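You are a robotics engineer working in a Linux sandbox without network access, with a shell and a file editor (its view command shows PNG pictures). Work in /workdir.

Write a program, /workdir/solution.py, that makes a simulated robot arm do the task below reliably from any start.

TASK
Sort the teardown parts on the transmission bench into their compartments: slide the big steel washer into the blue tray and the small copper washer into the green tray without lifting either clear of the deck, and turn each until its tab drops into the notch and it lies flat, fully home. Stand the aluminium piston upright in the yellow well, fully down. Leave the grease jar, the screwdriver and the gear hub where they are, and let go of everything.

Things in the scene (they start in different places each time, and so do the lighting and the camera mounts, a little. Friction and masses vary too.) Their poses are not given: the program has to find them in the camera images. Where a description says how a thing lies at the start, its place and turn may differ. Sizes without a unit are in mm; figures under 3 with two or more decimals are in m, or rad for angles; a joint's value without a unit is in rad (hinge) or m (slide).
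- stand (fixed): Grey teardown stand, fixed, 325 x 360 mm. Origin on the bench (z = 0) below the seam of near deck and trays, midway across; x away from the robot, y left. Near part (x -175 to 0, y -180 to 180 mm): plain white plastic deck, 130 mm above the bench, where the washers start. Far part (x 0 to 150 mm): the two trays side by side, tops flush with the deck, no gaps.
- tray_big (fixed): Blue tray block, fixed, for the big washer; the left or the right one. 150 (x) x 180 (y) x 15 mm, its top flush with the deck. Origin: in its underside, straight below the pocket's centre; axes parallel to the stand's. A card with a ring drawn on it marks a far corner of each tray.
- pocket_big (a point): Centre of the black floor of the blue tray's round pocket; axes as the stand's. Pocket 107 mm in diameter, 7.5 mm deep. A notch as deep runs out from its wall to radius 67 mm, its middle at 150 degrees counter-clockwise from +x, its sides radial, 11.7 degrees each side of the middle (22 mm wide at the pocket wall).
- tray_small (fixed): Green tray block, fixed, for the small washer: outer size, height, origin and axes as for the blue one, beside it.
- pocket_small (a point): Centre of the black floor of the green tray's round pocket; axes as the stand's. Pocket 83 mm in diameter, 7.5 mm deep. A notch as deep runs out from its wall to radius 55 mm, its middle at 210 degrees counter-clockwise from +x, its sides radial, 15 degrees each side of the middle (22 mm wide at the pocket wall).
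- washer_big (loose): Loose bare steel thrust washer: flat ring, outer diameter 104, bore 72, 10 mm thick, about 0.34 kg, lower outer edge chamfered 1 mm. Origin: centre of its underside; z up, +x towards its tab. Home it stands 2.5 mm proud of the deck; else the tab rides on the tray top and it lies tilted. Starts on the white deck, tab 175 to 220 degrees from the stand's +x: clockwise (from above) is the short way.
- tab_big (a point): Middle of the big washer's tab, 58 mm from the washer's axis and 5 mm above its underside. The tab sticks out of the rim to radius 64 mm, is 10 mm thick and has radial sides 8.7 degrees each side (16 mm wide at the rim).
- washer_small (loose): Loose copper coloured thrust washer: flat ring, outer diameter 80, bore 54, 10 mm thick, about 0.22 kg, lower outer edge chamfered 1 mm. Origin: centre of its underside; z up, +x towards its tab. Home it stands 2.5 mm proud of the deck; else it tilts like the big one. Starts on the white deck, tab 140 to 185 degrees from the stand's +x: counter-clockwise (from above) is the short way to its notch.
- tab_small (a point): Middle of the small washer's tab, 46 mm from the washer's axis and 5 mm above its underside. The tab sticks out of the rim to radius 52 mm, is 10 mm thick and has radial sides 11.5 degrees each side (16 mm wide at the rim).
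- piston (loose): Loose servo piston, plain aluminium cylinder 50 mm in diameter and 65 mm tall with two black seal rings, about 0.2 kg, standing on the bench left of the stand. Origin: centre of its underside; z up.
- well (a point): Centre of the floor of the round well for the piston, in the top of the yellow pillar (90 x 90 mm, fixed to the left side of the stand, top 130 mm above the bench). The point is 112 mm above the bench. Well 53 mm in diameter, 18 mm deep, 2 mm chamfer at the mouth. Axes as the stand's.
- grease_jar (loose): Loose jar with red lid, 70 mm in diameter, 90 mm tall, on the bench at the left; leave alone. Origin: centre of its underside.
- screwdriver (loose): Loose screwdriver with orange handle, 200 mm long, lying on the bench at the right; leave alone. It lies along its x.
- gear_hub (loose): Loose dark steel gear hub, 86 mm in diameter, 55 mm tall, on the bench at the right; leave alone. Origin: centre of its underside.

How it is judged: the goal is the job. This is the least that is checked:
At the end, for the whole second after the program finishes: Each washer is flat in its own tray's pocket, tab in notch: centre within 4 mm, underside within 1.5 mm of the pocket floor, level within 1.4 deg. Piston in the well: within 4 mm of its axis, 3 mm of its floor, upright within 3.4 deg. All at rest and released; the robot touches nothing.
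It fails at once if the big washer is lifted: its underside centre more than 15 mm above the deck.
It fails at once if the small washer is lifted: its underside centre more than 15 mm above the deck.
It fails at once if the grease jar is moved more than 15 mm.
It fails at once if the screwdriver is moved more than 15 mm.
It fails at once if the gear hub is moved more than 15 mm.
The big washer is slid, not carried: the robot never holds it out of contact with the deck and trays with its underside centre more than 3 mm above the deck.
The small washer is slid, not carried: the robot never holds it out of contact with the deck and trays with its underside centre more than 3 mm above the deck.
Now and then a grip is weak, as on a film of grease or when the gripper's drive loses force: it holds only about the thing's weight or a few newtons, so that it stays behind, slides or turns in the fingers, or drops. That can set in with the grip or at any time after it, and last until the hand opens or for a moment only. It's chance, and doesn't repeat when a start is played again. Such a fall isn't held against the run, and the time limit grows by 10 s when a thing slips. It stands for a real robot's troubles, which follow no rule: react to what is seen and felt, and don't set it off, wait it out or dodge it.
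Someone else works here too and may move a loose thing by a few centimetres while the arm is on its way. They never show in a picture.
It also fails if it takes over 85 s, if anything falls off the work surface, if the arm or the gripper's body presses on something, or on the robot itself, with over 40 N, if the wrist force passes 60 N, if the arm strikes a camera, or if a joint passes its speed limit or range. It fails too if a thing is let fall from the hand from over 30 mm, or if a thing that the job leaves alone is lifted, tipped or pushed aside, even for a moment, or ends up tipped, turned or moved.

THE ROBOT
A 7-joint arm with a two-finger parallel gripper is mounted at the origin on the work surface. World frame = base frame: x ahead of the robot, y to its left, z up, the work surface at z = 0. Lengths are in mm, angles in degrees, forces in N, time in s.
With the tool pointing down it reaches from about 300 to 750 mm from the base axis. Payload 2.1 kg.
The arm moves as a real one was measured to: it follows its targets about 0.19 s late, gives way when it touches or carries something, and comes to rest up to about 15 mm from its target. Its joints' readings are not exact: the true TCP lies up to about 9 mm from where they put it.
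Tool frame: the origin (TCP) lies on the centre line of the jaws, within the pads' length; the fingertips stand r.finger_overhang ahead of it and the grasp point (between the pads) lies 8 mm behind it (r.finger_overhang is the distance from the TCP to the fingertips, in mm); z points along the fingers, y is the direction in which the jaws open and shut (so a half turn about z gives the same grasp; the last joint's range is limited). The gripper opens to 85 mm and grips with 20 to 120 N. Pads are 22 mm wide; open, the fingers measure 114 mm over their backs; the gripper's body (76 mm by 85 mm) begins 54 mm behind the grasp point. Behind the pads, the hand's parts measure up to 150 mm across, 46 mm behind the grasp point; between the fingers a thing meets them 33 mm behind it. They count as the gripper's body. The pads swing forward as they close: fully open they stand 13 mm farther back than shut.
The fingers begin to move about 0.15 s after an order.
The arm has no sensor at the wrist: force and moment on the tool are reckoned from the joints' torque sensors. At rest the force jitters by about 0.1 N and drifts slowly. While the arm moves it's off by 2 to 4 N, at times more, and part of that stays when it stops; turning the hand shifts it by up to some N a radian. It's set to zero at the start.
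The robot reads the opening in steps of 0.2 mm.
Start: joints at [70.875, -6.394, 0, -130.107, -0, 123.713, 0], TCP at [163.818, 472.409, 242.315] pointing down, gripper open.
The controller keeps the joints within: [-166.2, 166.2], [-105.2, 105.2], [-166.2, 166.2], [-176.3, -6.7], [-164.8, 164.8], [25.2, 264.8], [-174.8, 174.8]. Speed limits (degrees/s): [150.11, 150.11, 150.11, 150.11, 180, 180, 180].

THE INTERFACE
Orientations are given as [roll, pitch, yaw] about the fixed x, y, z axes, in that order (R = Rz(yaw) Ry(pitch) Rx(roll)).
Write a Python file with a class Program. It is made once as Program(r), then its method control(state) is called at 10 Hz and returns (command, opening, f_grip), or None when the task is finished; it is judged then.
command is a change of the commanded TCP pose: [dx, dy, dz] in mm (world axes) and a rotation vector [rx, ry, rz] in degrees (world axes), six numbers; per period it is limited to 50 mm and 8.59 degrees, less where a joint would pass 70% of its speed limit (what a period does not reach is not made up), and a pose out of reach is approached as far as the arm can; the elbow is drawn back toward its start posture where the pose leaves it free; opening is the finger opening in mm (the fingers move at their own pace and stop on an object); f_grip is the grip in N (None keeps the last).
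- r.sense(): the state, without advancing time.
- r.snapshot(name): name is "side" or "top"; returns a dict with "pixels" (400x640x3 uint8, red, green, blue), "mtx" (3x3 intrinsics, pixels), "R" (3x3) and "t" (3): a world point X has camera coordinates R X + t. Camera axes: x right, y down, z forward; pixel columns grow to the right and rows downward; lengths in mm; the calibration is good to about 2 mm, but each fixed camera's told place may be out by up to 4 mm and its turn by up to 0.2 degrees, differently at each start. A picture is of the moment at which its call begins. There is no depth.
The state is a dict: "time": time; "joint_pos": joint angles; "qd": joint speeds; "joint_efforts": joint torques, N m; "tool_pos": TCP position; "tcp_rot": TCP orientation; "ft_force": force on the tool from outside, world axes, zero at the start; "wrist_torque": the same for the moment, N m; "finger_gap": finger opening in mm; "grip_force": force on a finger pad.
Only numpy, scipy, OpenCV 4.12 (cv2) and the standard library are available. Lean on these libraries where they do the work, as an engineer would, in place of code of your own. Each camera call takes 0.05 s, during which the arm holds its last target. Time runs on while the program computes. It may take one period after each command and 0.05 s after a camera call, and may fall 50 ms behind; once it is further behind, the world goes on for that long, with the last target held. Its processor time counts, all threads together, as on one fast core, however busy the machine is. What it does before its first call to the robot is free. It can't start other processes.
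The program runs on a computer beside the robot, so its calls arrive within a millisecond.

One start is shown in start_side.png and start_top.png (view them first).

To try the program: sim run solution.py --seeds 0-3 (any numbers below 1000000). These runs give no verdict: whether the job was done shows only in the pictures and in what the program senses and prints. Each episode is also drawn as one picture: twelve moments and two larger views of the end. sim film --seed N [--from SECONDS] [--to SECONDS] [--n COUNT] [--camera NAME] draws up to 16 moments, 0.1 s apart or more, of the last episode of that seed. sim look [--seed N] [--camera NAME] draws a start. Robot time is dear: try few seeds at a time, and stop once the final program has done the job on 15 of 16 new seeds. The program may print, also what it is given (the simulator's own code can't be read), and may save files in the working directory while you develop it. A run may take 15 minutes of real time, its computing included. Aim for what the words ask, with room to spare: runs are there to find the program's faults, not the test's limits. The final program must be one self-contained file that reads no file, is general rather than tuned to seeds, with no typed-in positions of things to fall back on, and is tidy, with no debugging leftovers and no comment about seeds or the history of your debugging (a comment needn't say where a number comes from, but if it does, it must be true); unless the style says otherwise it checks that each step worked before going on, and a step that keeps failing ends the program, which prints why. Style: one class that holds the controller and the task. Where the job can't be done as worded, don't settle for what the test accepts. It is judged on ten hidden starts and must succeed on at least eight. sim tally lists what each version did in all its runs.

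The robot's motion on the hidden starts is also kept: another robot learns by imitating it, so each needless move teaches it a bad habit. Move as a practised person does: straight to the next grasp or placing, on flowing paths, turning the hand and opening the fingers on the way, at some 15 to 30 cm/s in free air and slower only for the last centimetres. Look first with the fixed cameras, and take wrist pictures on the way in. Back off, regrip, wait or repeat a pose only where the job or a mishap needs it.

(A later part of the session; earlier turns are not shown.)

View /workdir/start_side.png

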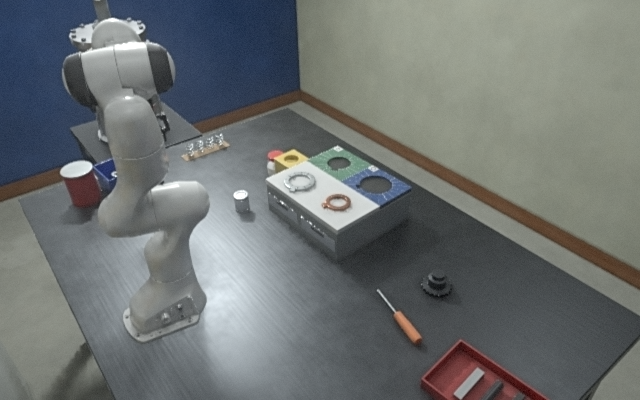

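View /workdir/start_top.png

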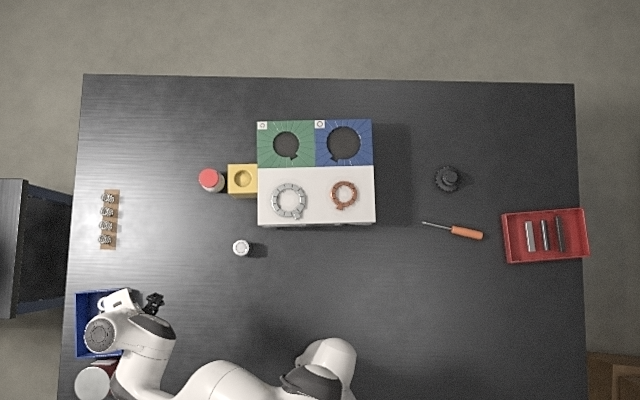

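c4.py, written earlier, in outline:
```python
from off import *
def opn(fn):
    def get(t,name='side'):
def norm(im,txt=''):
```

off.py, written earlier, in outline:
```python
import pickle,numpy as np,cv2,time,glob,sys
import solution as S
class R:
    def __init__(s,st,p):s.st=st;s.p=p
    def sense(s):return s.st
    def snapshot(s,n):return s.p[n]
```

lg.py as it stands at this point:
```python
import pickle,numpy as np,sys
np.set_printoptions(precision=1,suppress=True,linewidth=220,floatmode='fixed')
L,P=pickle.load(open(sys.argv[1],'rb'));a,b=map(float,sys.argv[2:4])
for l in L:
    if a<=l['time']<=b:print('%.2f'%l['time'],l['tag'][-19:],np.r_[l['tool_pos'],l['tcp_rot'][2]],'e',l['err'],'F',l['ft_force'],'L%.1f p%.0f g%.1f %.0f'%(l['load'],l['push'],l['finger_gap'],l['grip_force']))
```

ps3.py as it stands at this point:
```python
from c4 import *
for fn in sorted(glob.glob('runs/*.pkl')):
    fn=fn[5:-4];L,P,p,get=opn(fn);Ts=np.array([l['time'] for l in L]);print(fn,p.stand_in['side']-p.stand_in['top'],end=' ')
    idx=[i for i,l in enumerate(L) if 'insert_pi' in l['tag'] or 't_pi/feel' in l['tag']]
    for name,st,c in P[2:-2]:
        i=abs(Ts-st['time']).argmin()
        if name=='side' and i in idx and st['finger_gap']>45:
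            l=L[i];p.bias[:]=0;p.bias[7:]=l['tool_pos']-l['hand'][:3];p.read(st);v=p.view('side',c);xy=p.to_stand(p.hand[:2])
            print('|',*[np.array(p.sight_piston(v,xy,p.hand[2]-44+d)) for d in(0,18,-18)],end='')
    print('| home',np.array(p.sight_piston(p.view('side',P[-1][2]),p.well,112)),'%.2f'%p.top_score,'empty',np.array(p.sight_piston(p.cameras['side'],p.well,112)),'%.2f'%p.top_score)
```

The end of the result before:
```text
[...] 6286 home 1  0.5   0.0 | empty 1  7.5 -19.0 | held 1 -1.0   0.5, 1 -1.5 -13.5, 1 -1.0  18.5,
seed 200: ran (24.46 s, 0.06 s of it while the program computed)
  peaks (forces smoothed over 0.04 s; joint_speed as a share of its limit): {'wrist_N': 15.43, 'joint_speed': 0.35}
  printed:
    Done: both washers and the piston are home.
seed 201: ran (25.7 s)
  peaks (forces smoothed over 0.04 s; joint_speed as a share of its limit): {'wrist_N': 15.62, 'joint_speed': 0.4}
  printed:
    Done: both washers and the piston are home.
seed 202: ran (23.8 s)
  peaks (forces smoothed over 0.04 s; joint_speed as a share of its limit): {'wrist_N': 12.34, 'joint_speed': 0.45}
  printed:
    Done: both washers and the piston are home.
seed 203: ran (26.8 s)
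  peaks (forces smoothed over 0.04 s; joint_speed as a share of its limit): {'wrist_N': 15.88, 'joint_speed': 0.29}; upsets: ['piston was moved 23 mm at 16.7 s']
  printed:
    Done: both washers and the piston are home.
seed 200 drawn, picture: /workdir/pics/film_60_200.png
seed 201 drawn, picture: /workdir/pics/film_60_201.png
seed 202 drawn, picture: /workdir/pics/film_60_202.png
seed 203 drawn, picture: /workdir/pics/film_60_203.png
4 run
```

```bash
cd /workdir && sim run solution.py --seeds 204-209 | grep -v drawn
```

```text
seed 204: ran (27.7 s)
  peaks (forces smoothed over 0.04 s; joint_speed as a share of its limit): {'wrist_N': 12.6, 'joint_speed': 0.3}
  printed:
    Done: both washers and the piston are home.
seed 205: ran (56.75 s)
  peaks (forces smoothed over 0.04 s; joint_speed as a share of its limit): {'wrist_N': 20.67, 'joint_speed': 0.41}; upsets: ['piston was moved 21 mm at 43.7 s']
  printed:
    The big washer did not drop into its pocket.
    The big washer did not drop into its pocket.
    Done: both washers and the piston are home.
seed 206: ran (29.25 s)
  peaks (forces smoothed over 0.04 s; joint_speed as a share of its limit): {'wrist_N': 13.93, 'joint_speed': 0.3}; upsets: ['piston was moved 22 mm at 20.2 s']
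  printed:
    Done: both washers and the piston are home.
seed 207: ran (25.55 s)
  peaks (forces smoothed over 0.04 s; joint_speed as a share of its limit): {'wrist_N': 13.23, 'joint_speed': 0.4}; upsets: ['piston was moved 16 mm at 0.8 s']
  printed:
    Done: both washers and the piston are home.
seed 208: ran (26.05 s, 0.1 s of it while the program computed)
  peaks (forces smoothed over 0.04 s; joint_speed as a share of its limit): {'wrist_N': 22.44, 'joint_speed': 0.38}
  printed:
    Done: both washers and the piston are home.
seed 209: ran (25.8 s)
  peaks (forces smoothed over 0.04 s; joint_speed as a share of its limit): {'wrist_N': 15.44, 'joint_speed': 0.34}
  printed:
    Done: both washers and the piston are home.
6 run
```

```bash
cd /workdir && sim film --seed 205 --from 2 --to 36 --n 16 --camera top; ls -t pics | head -3
```

```text
picture: /workdir/pics/part_4_205.png
part_4_205.png
film_66_209.png
film_66_208.png
```

View /workdir/pics/part_4_205.png

View /workdir/pics/film_66_205.png

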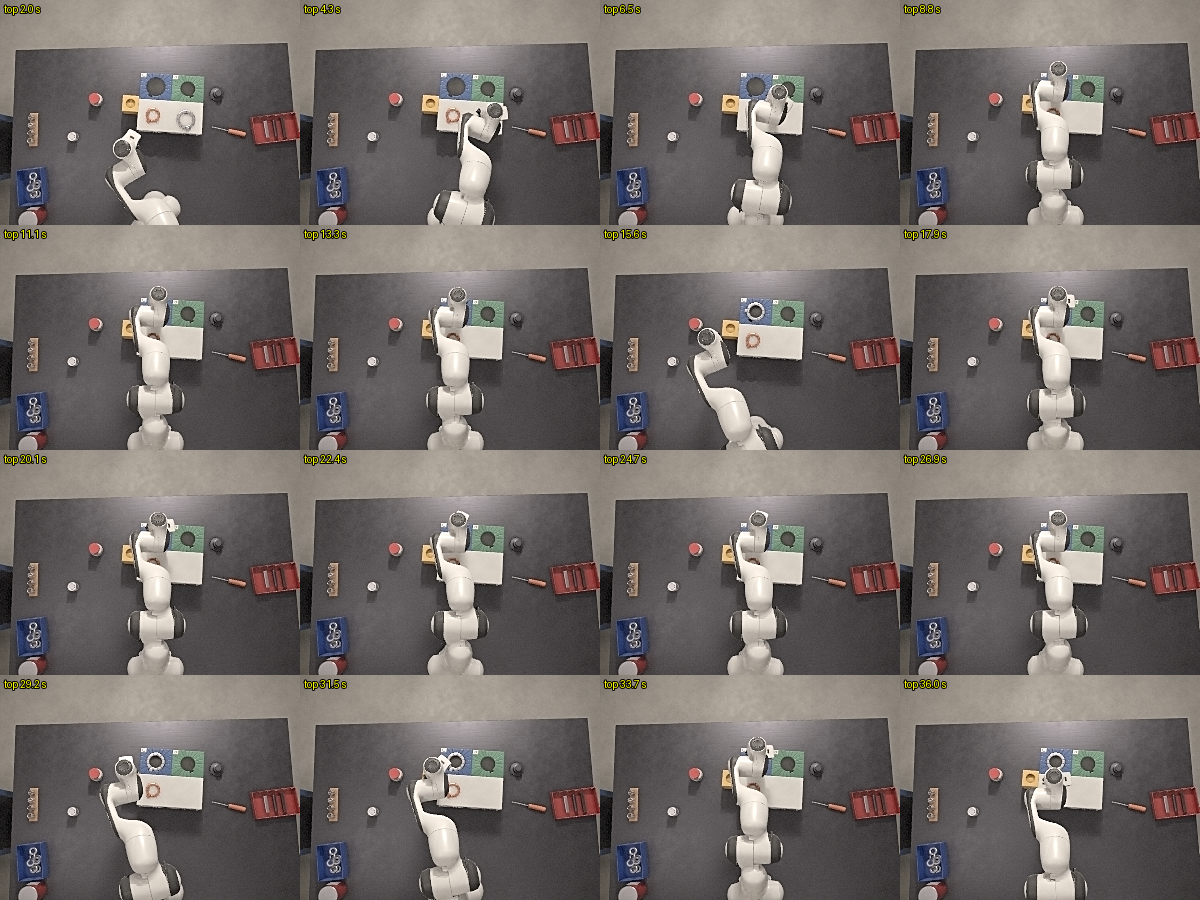

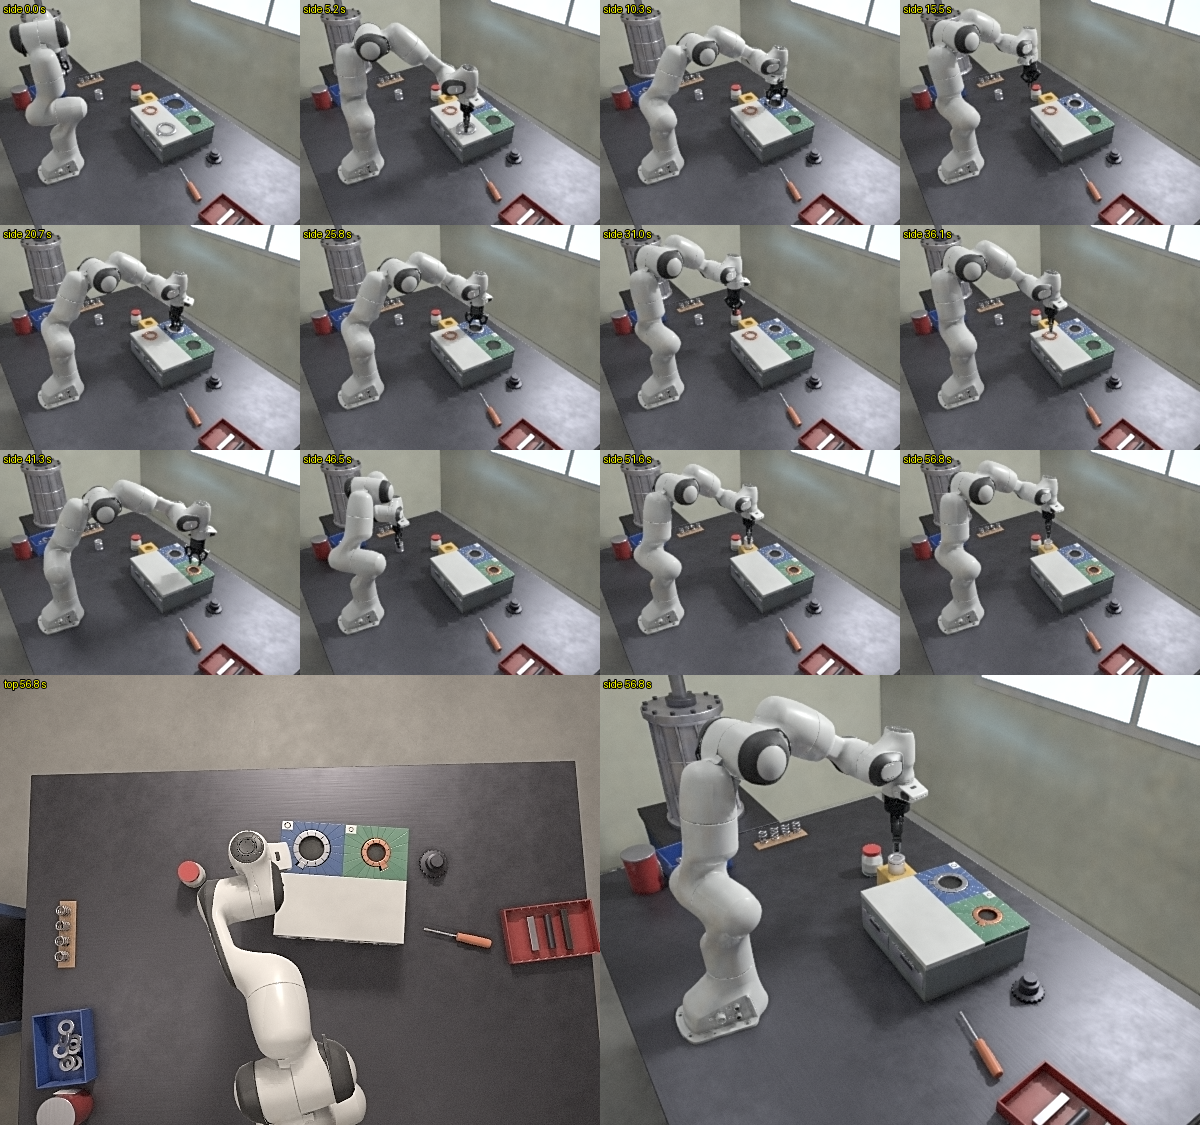

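```bash
cd /workdir && cat sol_dev.py wrap.txt > dev.py; sim run dev.py --seeds 205 | tail -42
```

```text
seed 205: ran (55.63 s, 0.07 s of it while the program computed)
  peaks (forces smoothed over 0.04 s; joint_speed as a share of its limit): {'wrist_N': 20.96, 'joint_speed': 0.41}; upsets: ['piston was moved 21 mm at 44.3 s']
  printed:
    fingers -4.5 0.73 3.425
    fingers -1.5 0.73 4.575
    big washer offset [ -1.8 -10.1  -0.6] gap 57.3 e 0.1 score 0.83
    arrive [1.6 0.8] 3.4 8.275
    turn on 3.6 8.775
    turn on 3.6 10.075
    seat [-1.2  1.8] drop 3.4 yaw -31.0 t 13.3
    The big washer did not drop into its pocket.
    big washer offset [  0.3 -12.4  -0.9] gap 52.0 e 0.4 score 0.96
    arrive [0.1 0.5] 4.6 21.775
    turn on 4.9 22.775
    turn on 5.3 24.575
    seat [2.2 1.3] drop 5.5 yaw 27.8 t 27.8
    The big washer did not drop into its pocket.
    big washer offset [  0.3 -12.5  -0.8] gap 57.5 e 0.7 score 0.94
    arrive [-0.6  1.8] 8.5 34.775
    seat [-0.6  1.9] drop 8.8 yaw 4.9 t 35.0
    fingers 0.0 0.71 37.625
    small washer offset [ 0.3 -9.6 -0.7] gap 37.7 e 1.4 score 0.97
    arrive [-0.  -2.8] 8.0 40.825
    seat [ 0.4 -2.7] drop 8.1 yaw 0.1 t 41.0
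    MOVED piston [ -0.9 -22.5] 44.775 0.93155116
    big washer seen [-0.8  0.4] 3.0 True 4.4
    small washer seen [-0.5 -1.6] 2.6 True 5.6
    piston gap 48.6 62 [0.2 0.8] True 0.93
    sight -4.0 -1.5 1.42
    touch [0.  2.1] 1.0 50.875
    sight -1.5 0.5 1.50
    search -1.5 [0.  2.1] 1.0 50.875
    dip 1.5 52.625
    piston depth 18.2 [-1.3  0.7] 53.025
    sight -1.5 -1.0 1.35
    sight -1.5 -0.5 1.53
    Done: both washers and the piston are home.
    runs/5825_-1005.pkl
seed 205 drawn, picture: /workdir/pics/film_67_205.png
1 run
```

```bash
cd /workdir && cat > tv.py <<'E'
from c4 import *
import importlib,sol_dev
import off;off.S.Program=sol_dev.Program
L,P,p,get=opn('5825_-1005');w=p.washers[0];T=[]
for t in(0,1,1.6,16,30.5,47):
    v=get(t,'top');w.tab_range=(165,230) if t<3 else (0,0);p.find_washer(w,v);print('%.1f'%p.now,w.xy-w.pocket,'%.1f %.1f'%(w.angle%360,w.score),w.tabs)
    im=norm(p.sample(v,S.grid(w.xy,75,.5),138.)[::-1,::-1],'%.1f'%p.now);h=S.heading(w.angle);cv2.line(im,(150,150),(int(150-140*h[1]),int(150-140*h[0])),(255,0,0));T.append(im)
cv2.imwrite('pics/a.png',np.hstack(T)[...,::-1])
E
python3 tv.py; python3 lg.py runs/5825_-1005.pkl 7.8 13.4 | awk 'NR%2'
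```

View /workdir/pics/a.png

```text
0.0 [-175.5 -178.3] 224.7 4.3 [-22.8 -23.1 -24.1 -18.8  30.8  15.9  23.3  29.7 -25.8 -27.9 -26.6 -28.5]
1.0 [-174.8 -178.6] 194.9 4.6 [-23.9 -23.9 -24.3 -15.6  43.5  22.5  33.8  26.0 -27.1 -32.0 -31.0 -30.4]
1.6 [-174.7 -178.6] 194.9 4.5 [-23.5 -22.5 -23.0 -17.2  45.5  18.7  31.5  27.7 -27.8 -31.6 -29.8 -29.7]
16.2 [-0.7  0.4] 87.4 4.4 [-57.2 -54.9 150.3  77.1  -4.9 -57.1 -45.8 -51.2 -42.4 -46.4 -48.0 -50.8]
30.8 [-1.0  1.5] 154.4 4.8 [-54.3 -58.2 -59.2 -58.0 -59.1  90.9 -51.8 -55.0 -58.6 -56.2 -62.3 -62.6]
46.3 [-0.8  0.4] 153.0 4.4 [-54.4 -61.8 -55.5 -66.2 -63.1 111.1 -53.2 -54.8 -62.4 -62.8 -62.2 -61.7]
7.88 wash/slide_was/wait [ 665.7  -32.5  140.2 -113.7] e [ 0.3  2.6  0.0  0.4 -0.3 -0.2] F [-4.7 -2.2  5.6] L4.0 p10 g57.5 36
8.07 wash/slide_was/wait [ 667.6  -29.3  137.3 -113.7] e [ 0.6  1.0  0.0  0.2 -0.4 -0.2] F [-8.2 -3.3  9.5] L7.9 p7 g57.5 40
8.28 /turn_on/shove/wait [ 667.7  -29.2  137.4 -113.7] e [ 0.0  0.0  0.0  0.2 -0.4  0.0] F [-6.9 -2.8  8.4] L6.8 p8 g57.5 40
8.47 /turn_on/shove/wait [ 667.3  -29.7  137.0 -113.8] e [ 0.4  0.4  0.0 -0.1 -0.3  0.1] F [-3.2  0.6  8.1] L6.6 p8 g57.5 40
8.68 /turn_on/shove/wait [ 667.1  -29.6  137.1 -113.9] e [ 0.5  0.3  0.0 -0.3  0.1  0.2] F [-2.7 -0.5  7.5] L5.9 p9 g57.5 40
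8.88 de_was/turn_on/wait [ 667.1  -29.5  137.1 -113.9] e [ 0.5  0.3  0.0 -0.3  0.1  0.2] F [-2.4 -1.2  7.8] L6.2 p10 g57.5 40
9.07 de_was/turn_on/wait [ 667.3  -29.3  137.2 -113.5] e [ 0.3  0.1  0.0 -0.2  0.1 -0.1] F [-0.2 -1.6  7.2] L5.6 p11 g57.5 39
9.28 de_was/turn_on/wait [ 667.5  -29.0  137.2 -112.0] e [ 0.1 -0.2  0.0 -0.3  0.1  0.8] F [-0.6 -0.6  7.2] L5.6 p12 g57.5 39
9.47 de_was/turn_on/wait [ 667.5  -28.9  137.1 -110.4] e [ 0.2 -0.3  0.0 -0.4  0.1  1.4] F [-0.6 -0.2  6.7] L5.1 p13 g57.5 40
9.68 /turn_on/shove/wait [ 667.5  -28.8  137.0 -109.8] e [-0.0 -0.0  0.0 -0.2  0.1 -0.2] F [-0.7  0.2  7.2] L5.6 p9 g57.5 40
9.88 /turn_on/shove/wait [ 667.6  -28.8  137.0 -110.1] e [-0.0 -0.0  0.0 -0.2  0.1  0.1] F [-2.3 -0.5  7.8] L6.2 p10 g57.5 40
10.07 de_was/turn_on/wait [ 667.6  -28.8  137.0 -110.1] e [-0.0  0.0  0.0 -0.2  0.1  0.0] F [-2.3  0.1  7.8] L6.2 p11 g57.5 40
10.28 de_was/turn_on/wait [ 667.6  -28.8  137.0 -110.1] e [-0.0  0.0  0.0 -0.2  0.1  0.1] F [-2.8  0.2  8.3] L6.7 p11 g57.5 40
10.47 de_was/turn_on/wait [ 666.8  -29.5  136.7 -111.6] e [ 0.7  0.7  0.0 -0.2 -0.0  0.2] F [-6.2  0.2  9.9] L8.3 p11 g57.5 41
10.68 de_was/turn_on/wait [ 665.3  -30.5  136.4 -114.4] e [ 2.2  1.6  0.0 -0.2 -0.3 -0.5] F [-7.7 -2.6  9.5] L8.0 p10 g57.5 42
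10.88 de_was/turn_on/wait [ 665.1  -30.6  136.2 -117.8] e [ 2.5  1.8  0.0 -0.2 -0.4 -0.6] F [-8.4 -2.5 10.8] L9.2 p10 g57.5 42
11.07 de_was/turn_on/wait [ 665.1  -30.6  136.2 -121.5] e [ 2.5  1.8  0.0 -0.2 -0.4 -0.4] F [-7.9 -2.1 10.2] L8.6 p10 g57.5 42
11.28 de_was/turn_on/wait [ 665.1  -30.5  136.2 -125.1] e [ 2.4  1.7  0.0 -0.2 -0.4 -0.3] F [-7.7 -1.8 11.4] L9.8 p9 g57.5 42
11.47 de_was/turn_on/wait [ 665.1  -30.1  136.3 -128.7] e [ 2.4  1.3  0.0 -0.2 -0.3 -0.2] F [-7.5 -2.4 11.2] L9.6 p8 g57.5 42
11.68 de_was/turn_on/wait [ 665.2  -29.5  136.4 -132.2] e [ 2.4  0.7  0.0 -0.2 -0.3 -0.2] F [-7.9 -2.4 10.0] L8.4 p8 g57.5 42
11.88 de_was/turn_on/wait [ 665.2  -29.0  136.6 -135.8] e [ 2.3  0.2  0.0 -0.1 -0.3 -0.2] F [-7.6 -1.5 11.3] L9.7 p8 g57.5 41
12.07 de_was/turn_on/wait [ 665.3  -28.6  136.8 -139.2] e [ 2.2 -0.2  0.0 -0.0 -0.3 -0.2] F [-8.3 -1.2 10.3] L8.7 p8 g57.5 41
12.28 de_was/turn_on/wait [ 665.4  -28.5  136.9 -142.6] e [ 2.2 -0.3  0.0  0.0 -0.3 -0.3] F [-8.5 -0.5 10.1] L8.5 p8 g57.5 41
12.47 de_was/turn_on/wait [ 665.4  -28.4  137.0 -144.4] e [ 2.2 -0.4  0.0  0.0 -0.3 -0.6] F [-8.0 -0.8  8.7] L7.1 p8 g57.5 41
12.68 /turn_on/shove/wait [ 665.4  -28.4  137.0 -144.9] e [-0.0 -0.0  0.0  0.0 -0.3  0.2] F [-7.2 -0.3  8.6] L7.0 p8 g57.5 41
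12.88 /turn_on/shove/wait [ 664.9  -28.3  137.3 -144.9] e [ 0.4 -0.0  0.0  0.1  0.5  0.2] F [-1.7  0.7  6.5] L5.0 p10 g57.5 40
13.07 wash/slide_was/wait [ 664.9  -28.3  137.3 -144.9] e [ 0.5 -0.1  0.0  0.1  0.7  0.2] F [-1.3  0.3  6.4] L4.8 p11 g57.5 40
13.28 at_wash/let_go/wait [ 664.9  -28.2  137.3 -144.9] e [0.0 0.0 0.0 0.1 0.7 0.0] F [-1.3 -0.1  6.5] L4.9 p0 g57.5 40
```

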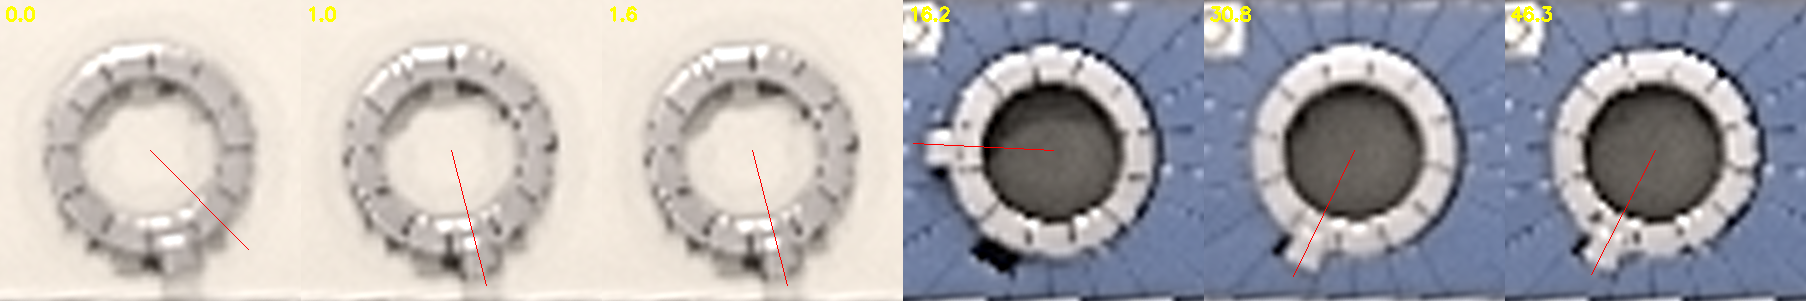

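```bash
cd /workdir && python3 lg.py runs/5825_-1005.pkl 18.8 23 | awk 'NR%2' | cut -c1-140; cat > tv2.py <<'E'
from c4 import *
import os
if not os.path.exists('tabs.pkl'):
  D=[]
  for fn in sorted(glob.glob('runs/*.pkl')):
    fn=fn[5:-4];L,P,p,get=opn(fn)
    if fn=='5825_-1005':p.washers[0].angle-=30
    tops=[q for q in P if q[0]=='top' and q[1]['time']<1.2][:2]
    for q in tops:
      v=p.view('top',q[2])
      for w in p.washers:
        an=w.angle+30*np.arange(12);g=S.grid((w.rim+4,0),(16,22),1.)
        pts=np.array([w.xy+g@S.turn(a).T for a in an]);D.append((fn[:4]+w.name[0],w.rim,np.array([p.sample(v,x,140.) for x in pts]),S.box_distance(pts,np.array(S.STAND_BOX)+[4,-4,4,-4])==0,np.median(p.sample(v,w.xy+(w.rim+w.bore)/2*S.heading(an)[None],140.),(0,1))))
  pickle.dump(D,open('tabs.pkl','wb'))
D=pickle.load(open('tabs.pkl','rb'))
R=np.arange(-12,21);Tn=np.arange(-22,23)
def box(im,r0,r1,t0,t1):return im[:,(R>=r0)&(R<=r1)][:,:,(Tn>=t0)&(Tn<=t1)]
def old(im,ok,col):
    t=box(im,3,11,-6,6).reshape(12,-1,3);return np.minimum(*(np.linalg.norm(t-np.roll(t,s,0),axis=2).mean(1) for s in(1,-1)))-.5*np.linalg.norm(t.mean(1)-col,axis=1)
def med(im,ok,col,r1=9,k=.5):
    t=box(im,3,r1,-6,6).reshape(12,-1,3);bg=np.median(t,(0,1));return np.linalg.norm(t-bg,axis=2).mean(1)-k*np.linalg.norm(t-col,axis=2).mean(1)
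def edges(im,ok,col,k=1):
    b=np.array([cv2.GaussianBlur(x,(0,0),1) for x in im]);gt=np.linalg.norm(np.gradient(b,axis=2),axis=3);gr=np.linalg.norm(np.gradient(b,axis=1),axis=3)
    l=box(gt,3,10,-12,-5).mean(1).max(1);r=box(gt,3,10,5,12).mean(1).max(1);return 5*np.minimum(l,r)
def loc(im,ok,col):
    t=box(im,3,9,-6,6);return np.minimum(*(np.linalg.norm(t-s.mean((1,2))[:,None,None],axis=3).mean((1,2)) for s in(box(im,2,8,-20,-13),box(im,2,8,13,20))))-.5*np.linalg.norm(t.mean((1,2))-col,axis=1)
M=dict(old=old,med=med,med1=lambda *a:med(*a,9,1),med7=lambda *a:med(*a,7,1),edges=edges,loc=loc,oe=lambda *a:old(*a)+edges(*a),me=lambda *a:med(*a,9,1)+edges(*a),le=lambda *a:loc(*a)+edges(*a))
for n,f in M.items():
    r=[]
    for name,rim,im,ok,col in D:
        s=f(im,ok,col);r.append(((s[0]-max(s[1],s[-1]))/(s[0]-np.median(s)),(s[0]-s[1:].max())/(s[0]-np.median(s)),name))
    print(n,'nb',[(round(100*a),c) for a,b,c in sorted(r)[:5]],'all',[(round(100*b),c) for a,b,c in sorted(r,key=lambda x:x[1])[:5]])
E
python3 tv2.py
```

```text
18.88 take_wash/lower_unt [663.9 -29.0 143.8 -40.9] e [ 1.4 -0.6 -1.0  0.1 -0.2 -0.2] F [-1.5 -1.4  1.8] L0.5 p0 g3.9 0
19.07 wash/fingers_s/wait [664.4 -29.4 136.5 -40.9] e [ 0.8 -0.2  0.3  0.1 -0.2 -0.1] F [-1.2 -1.5  1.9] L0.5 p0 g3.9 0
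19.27 wash/fingers_s/wait [664.2 -29.4 135.3 -40.9] e [ 1.0 -0.1  0.6  0.1 -0.3 -0.1] F [-0.7 -0.8  1.4] L0.0 p0 g9.9 0
19.48 take_wash/fingers_s [664.4 -29.6 135.4 -40.9] e [ 0.8  0.0  0.5  0.1 -0.2 -0.1] F [-1.0 -0.6  2.0] L0.7 p0 g39.7 0
19.68 wash/slide_was/wait [664.4 -29.9 134.9 -40.9] e [ 0.8  0.3  0.0  0.1 -0.2 -0.1] F [-0.4 -0.7 -0.1] L-1.4 p6 g52.0 27
19.88 wash/slide_was/wait [664.5 -29.9 134.6 -40.9] e [ 0.8  0.3  0.0  0.1 -0.2 -0.1] F [-3.0 -1.2  4.8] L3.4 p8 g52.0 29
20.07 wash/slide_was/wait [664.9 -30.0 134.6 -40.2] e [ 0.3  0.4  0.0  0.0 -0.1 -0.3] F [-1.3 -1.0  2.5] L1.2 p9 g52.0 29
20.27 wash/slide_was/wait [665.9 -30.8 134.5 -36.8] e [-0.7  1.1  0.0 -0.1  0.1 -0.2] F [-2.5 -1.5  4.5] L3.1 p9 g52.0 29
20.48 wash/slide_was/wait [665.9 -30.3 134.5 -29.4] e [-0.8  0.6  0.0 -0.1  0.1 -0.0] F [-1.5 -2.3  5.0] L3.6 p10 g52.0 29
20.68 wash/slide_was/wait [665.8 -30.2 134.4 -19.4] e [-0.8  0.5  0.0 -0.0  0.1  0.4] F [-1.6 -3.0  4.5] L3.1 p11 g52.0 29
20.88 wash/slide_was/wait [665.6 -29.7 134.4  -8.4] e [-0.7 -0.1  0.0 -0.1  0.1  0.4] F [-0.3 -2.1  4.7] L3.3 p11 g52.0 29
21.07 wash/slide_was/wait [665.2 -29.7 134.3   2.6] e [-0.5 -0.2  0.0 -0.2  0.1  0.4] F [-0.7 -2.1  5.3] L4.0 p12 g52.0 29
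21.27 wash/slide_was/wait [665.1 -29.8 134.2  12.1] e [-0.4 -0.1  0.0 -0.2  0.1  0.8] F [ 0.7 -2.2  4.0] L2.7 p13 g52.0 29
21.48 wash/slide_was/wait [665.4 -29.8 134.1  18.3] e [-0.8 -0.2  0.0 -0.2  0.2  0.9] F [ 0.9 -1.6  4.2] L2.9 p13 g52.0 29
21.68 wash/slide_was/wait [665.6 -29.7 134.1  21.1] e [-1.0 -0.3  0.0 -0.2  0.2  0.5] F [ 1.5 -1.5  4.8] L3.4 p14 g52.0 29
21.88 /turn_on/shove/wait [665.7 -29.7 134.0  21.8] e [-0.1 -0.0  0.0 -0.2  0.2 -0.2] F [ 1.1 -2.1  4.1] L2.8 p10 g52.0 29
22.07 /turn_on/shove/wait [665.7 -29.8 134.0  21.7] e [-0.1  0.1  0.0 -0.2  0.2 -0.1] F [ 1.5 -1.1  4.2] L2.9 p12 g52.0 29
22.27 /turn_on/shove/wait [665.7 -29.8 134.0  21.7] e [-0.1  0.1  0.0 -0.1  0.2 -0.1] F [ 1.5 -0.7  4.8] L3.5 p14 g52.0 29
22.48 /turn_on/shove/wait [665.7 -29.9 133.8  21.8] e [-0.1  0.2  0.0  0.0  0.2 -0.2] F [ 1.4 -0.7  6.5] L5.2 p15 g52.0 30
22.68 /turn_on/shove/wait [665.7 -29.9 133.8  21.6] e [-0.1  0.2  0.0  0.0  0.2 -0.1] F [ 0.6 -0.2  7.5] L6.1 p16 g52.0 30
22.88 de_was/turn_on/wait [665.7 -29.9 133.8  21.5] e [-0.1  0.2  0.0  0.0  0.2  0.1] F [ 0.2 -0.4  7.9] L6.6 p16 g52.0 30
old nb [(-15, '5825b'), (-3, '6105b'), (-2, '6105b'), (-1, '6177b'), (1, '5825b')] all [(-22, '5825b'), (-16, '5825b'), (-3, '6105b'), (-2, '6105b'), (-1, '6177b')]
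med nb [(-137, '6050b'), (-124, '6050b'), (-32, '6177b'), (-30, '5920b'), (-29, '5920b')] all [(-682, '5569b'), (-515, '5761b'), (-262, '5569b'), (-188, '5761b'), (-175, '6050b')]
med1 nb [(-2, '5569b'), (0, '5920b'), (0, '5920b'), (1, '5825b'), (1, '5825b')] all [(-233, '5761b'), (-226, '5569b'), (-167, '5569b'), (-64, '5761b'), (-24, '6286b')]
med7 nb [(-22, '6286b'), (-17, '6286b'), (-8, '6177b'), (-2, '5825b'), (-2, '6177b')] all [(-87, '5569b'), (-75, '5569b'), (-46, '6286b'), (-43, '6286b'), (-8, '6177b')]
edges nb [(26, '5825b'), (34, '5920s'), (36, '5825s'), (36, '5825b'), (39, '5920s')] all [(14, '6177s'), (15, '6177s'), (26, '5825b'), (34, '5920s'), (36, '5920s')]
loc nb [(-470, '6177b'), (-241, '6177b'), (-135, '5825b'), (-118, '5825b'), (-103, '5548b')] all [(-470, '6177b'), (-282, '5569b'), (-241, '6177b'), (-174, '5972b'), (-153, '5825b')]
oe nb [(22, '5825b'), (24, '5825s'), (27, '5825s'), (30, '5825b'), (40, '5920s')] all [(22, '5825b'), (24, '5825s'), (26, '5825b'), (27, '5825s'), (38, '5920b')]
me nb [(12, '5825b'), (17, '5825s'), (19, '5825b'), (20, '5825s'), (32, '5920b')] all [(12, '5825b'), (17, '5825s'), (19, '5825b'), (20, '5825s'), (32, '5920b')]
le nb [(13, '5825b'), (24, '6105b'), (25, '6149b'), (26, '5825b'), (27, '5920b')] all [(4, '5972b'), (4, '5569b'), (9, '5934b'), (9, '5825b'), (9, '5825b')]
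```

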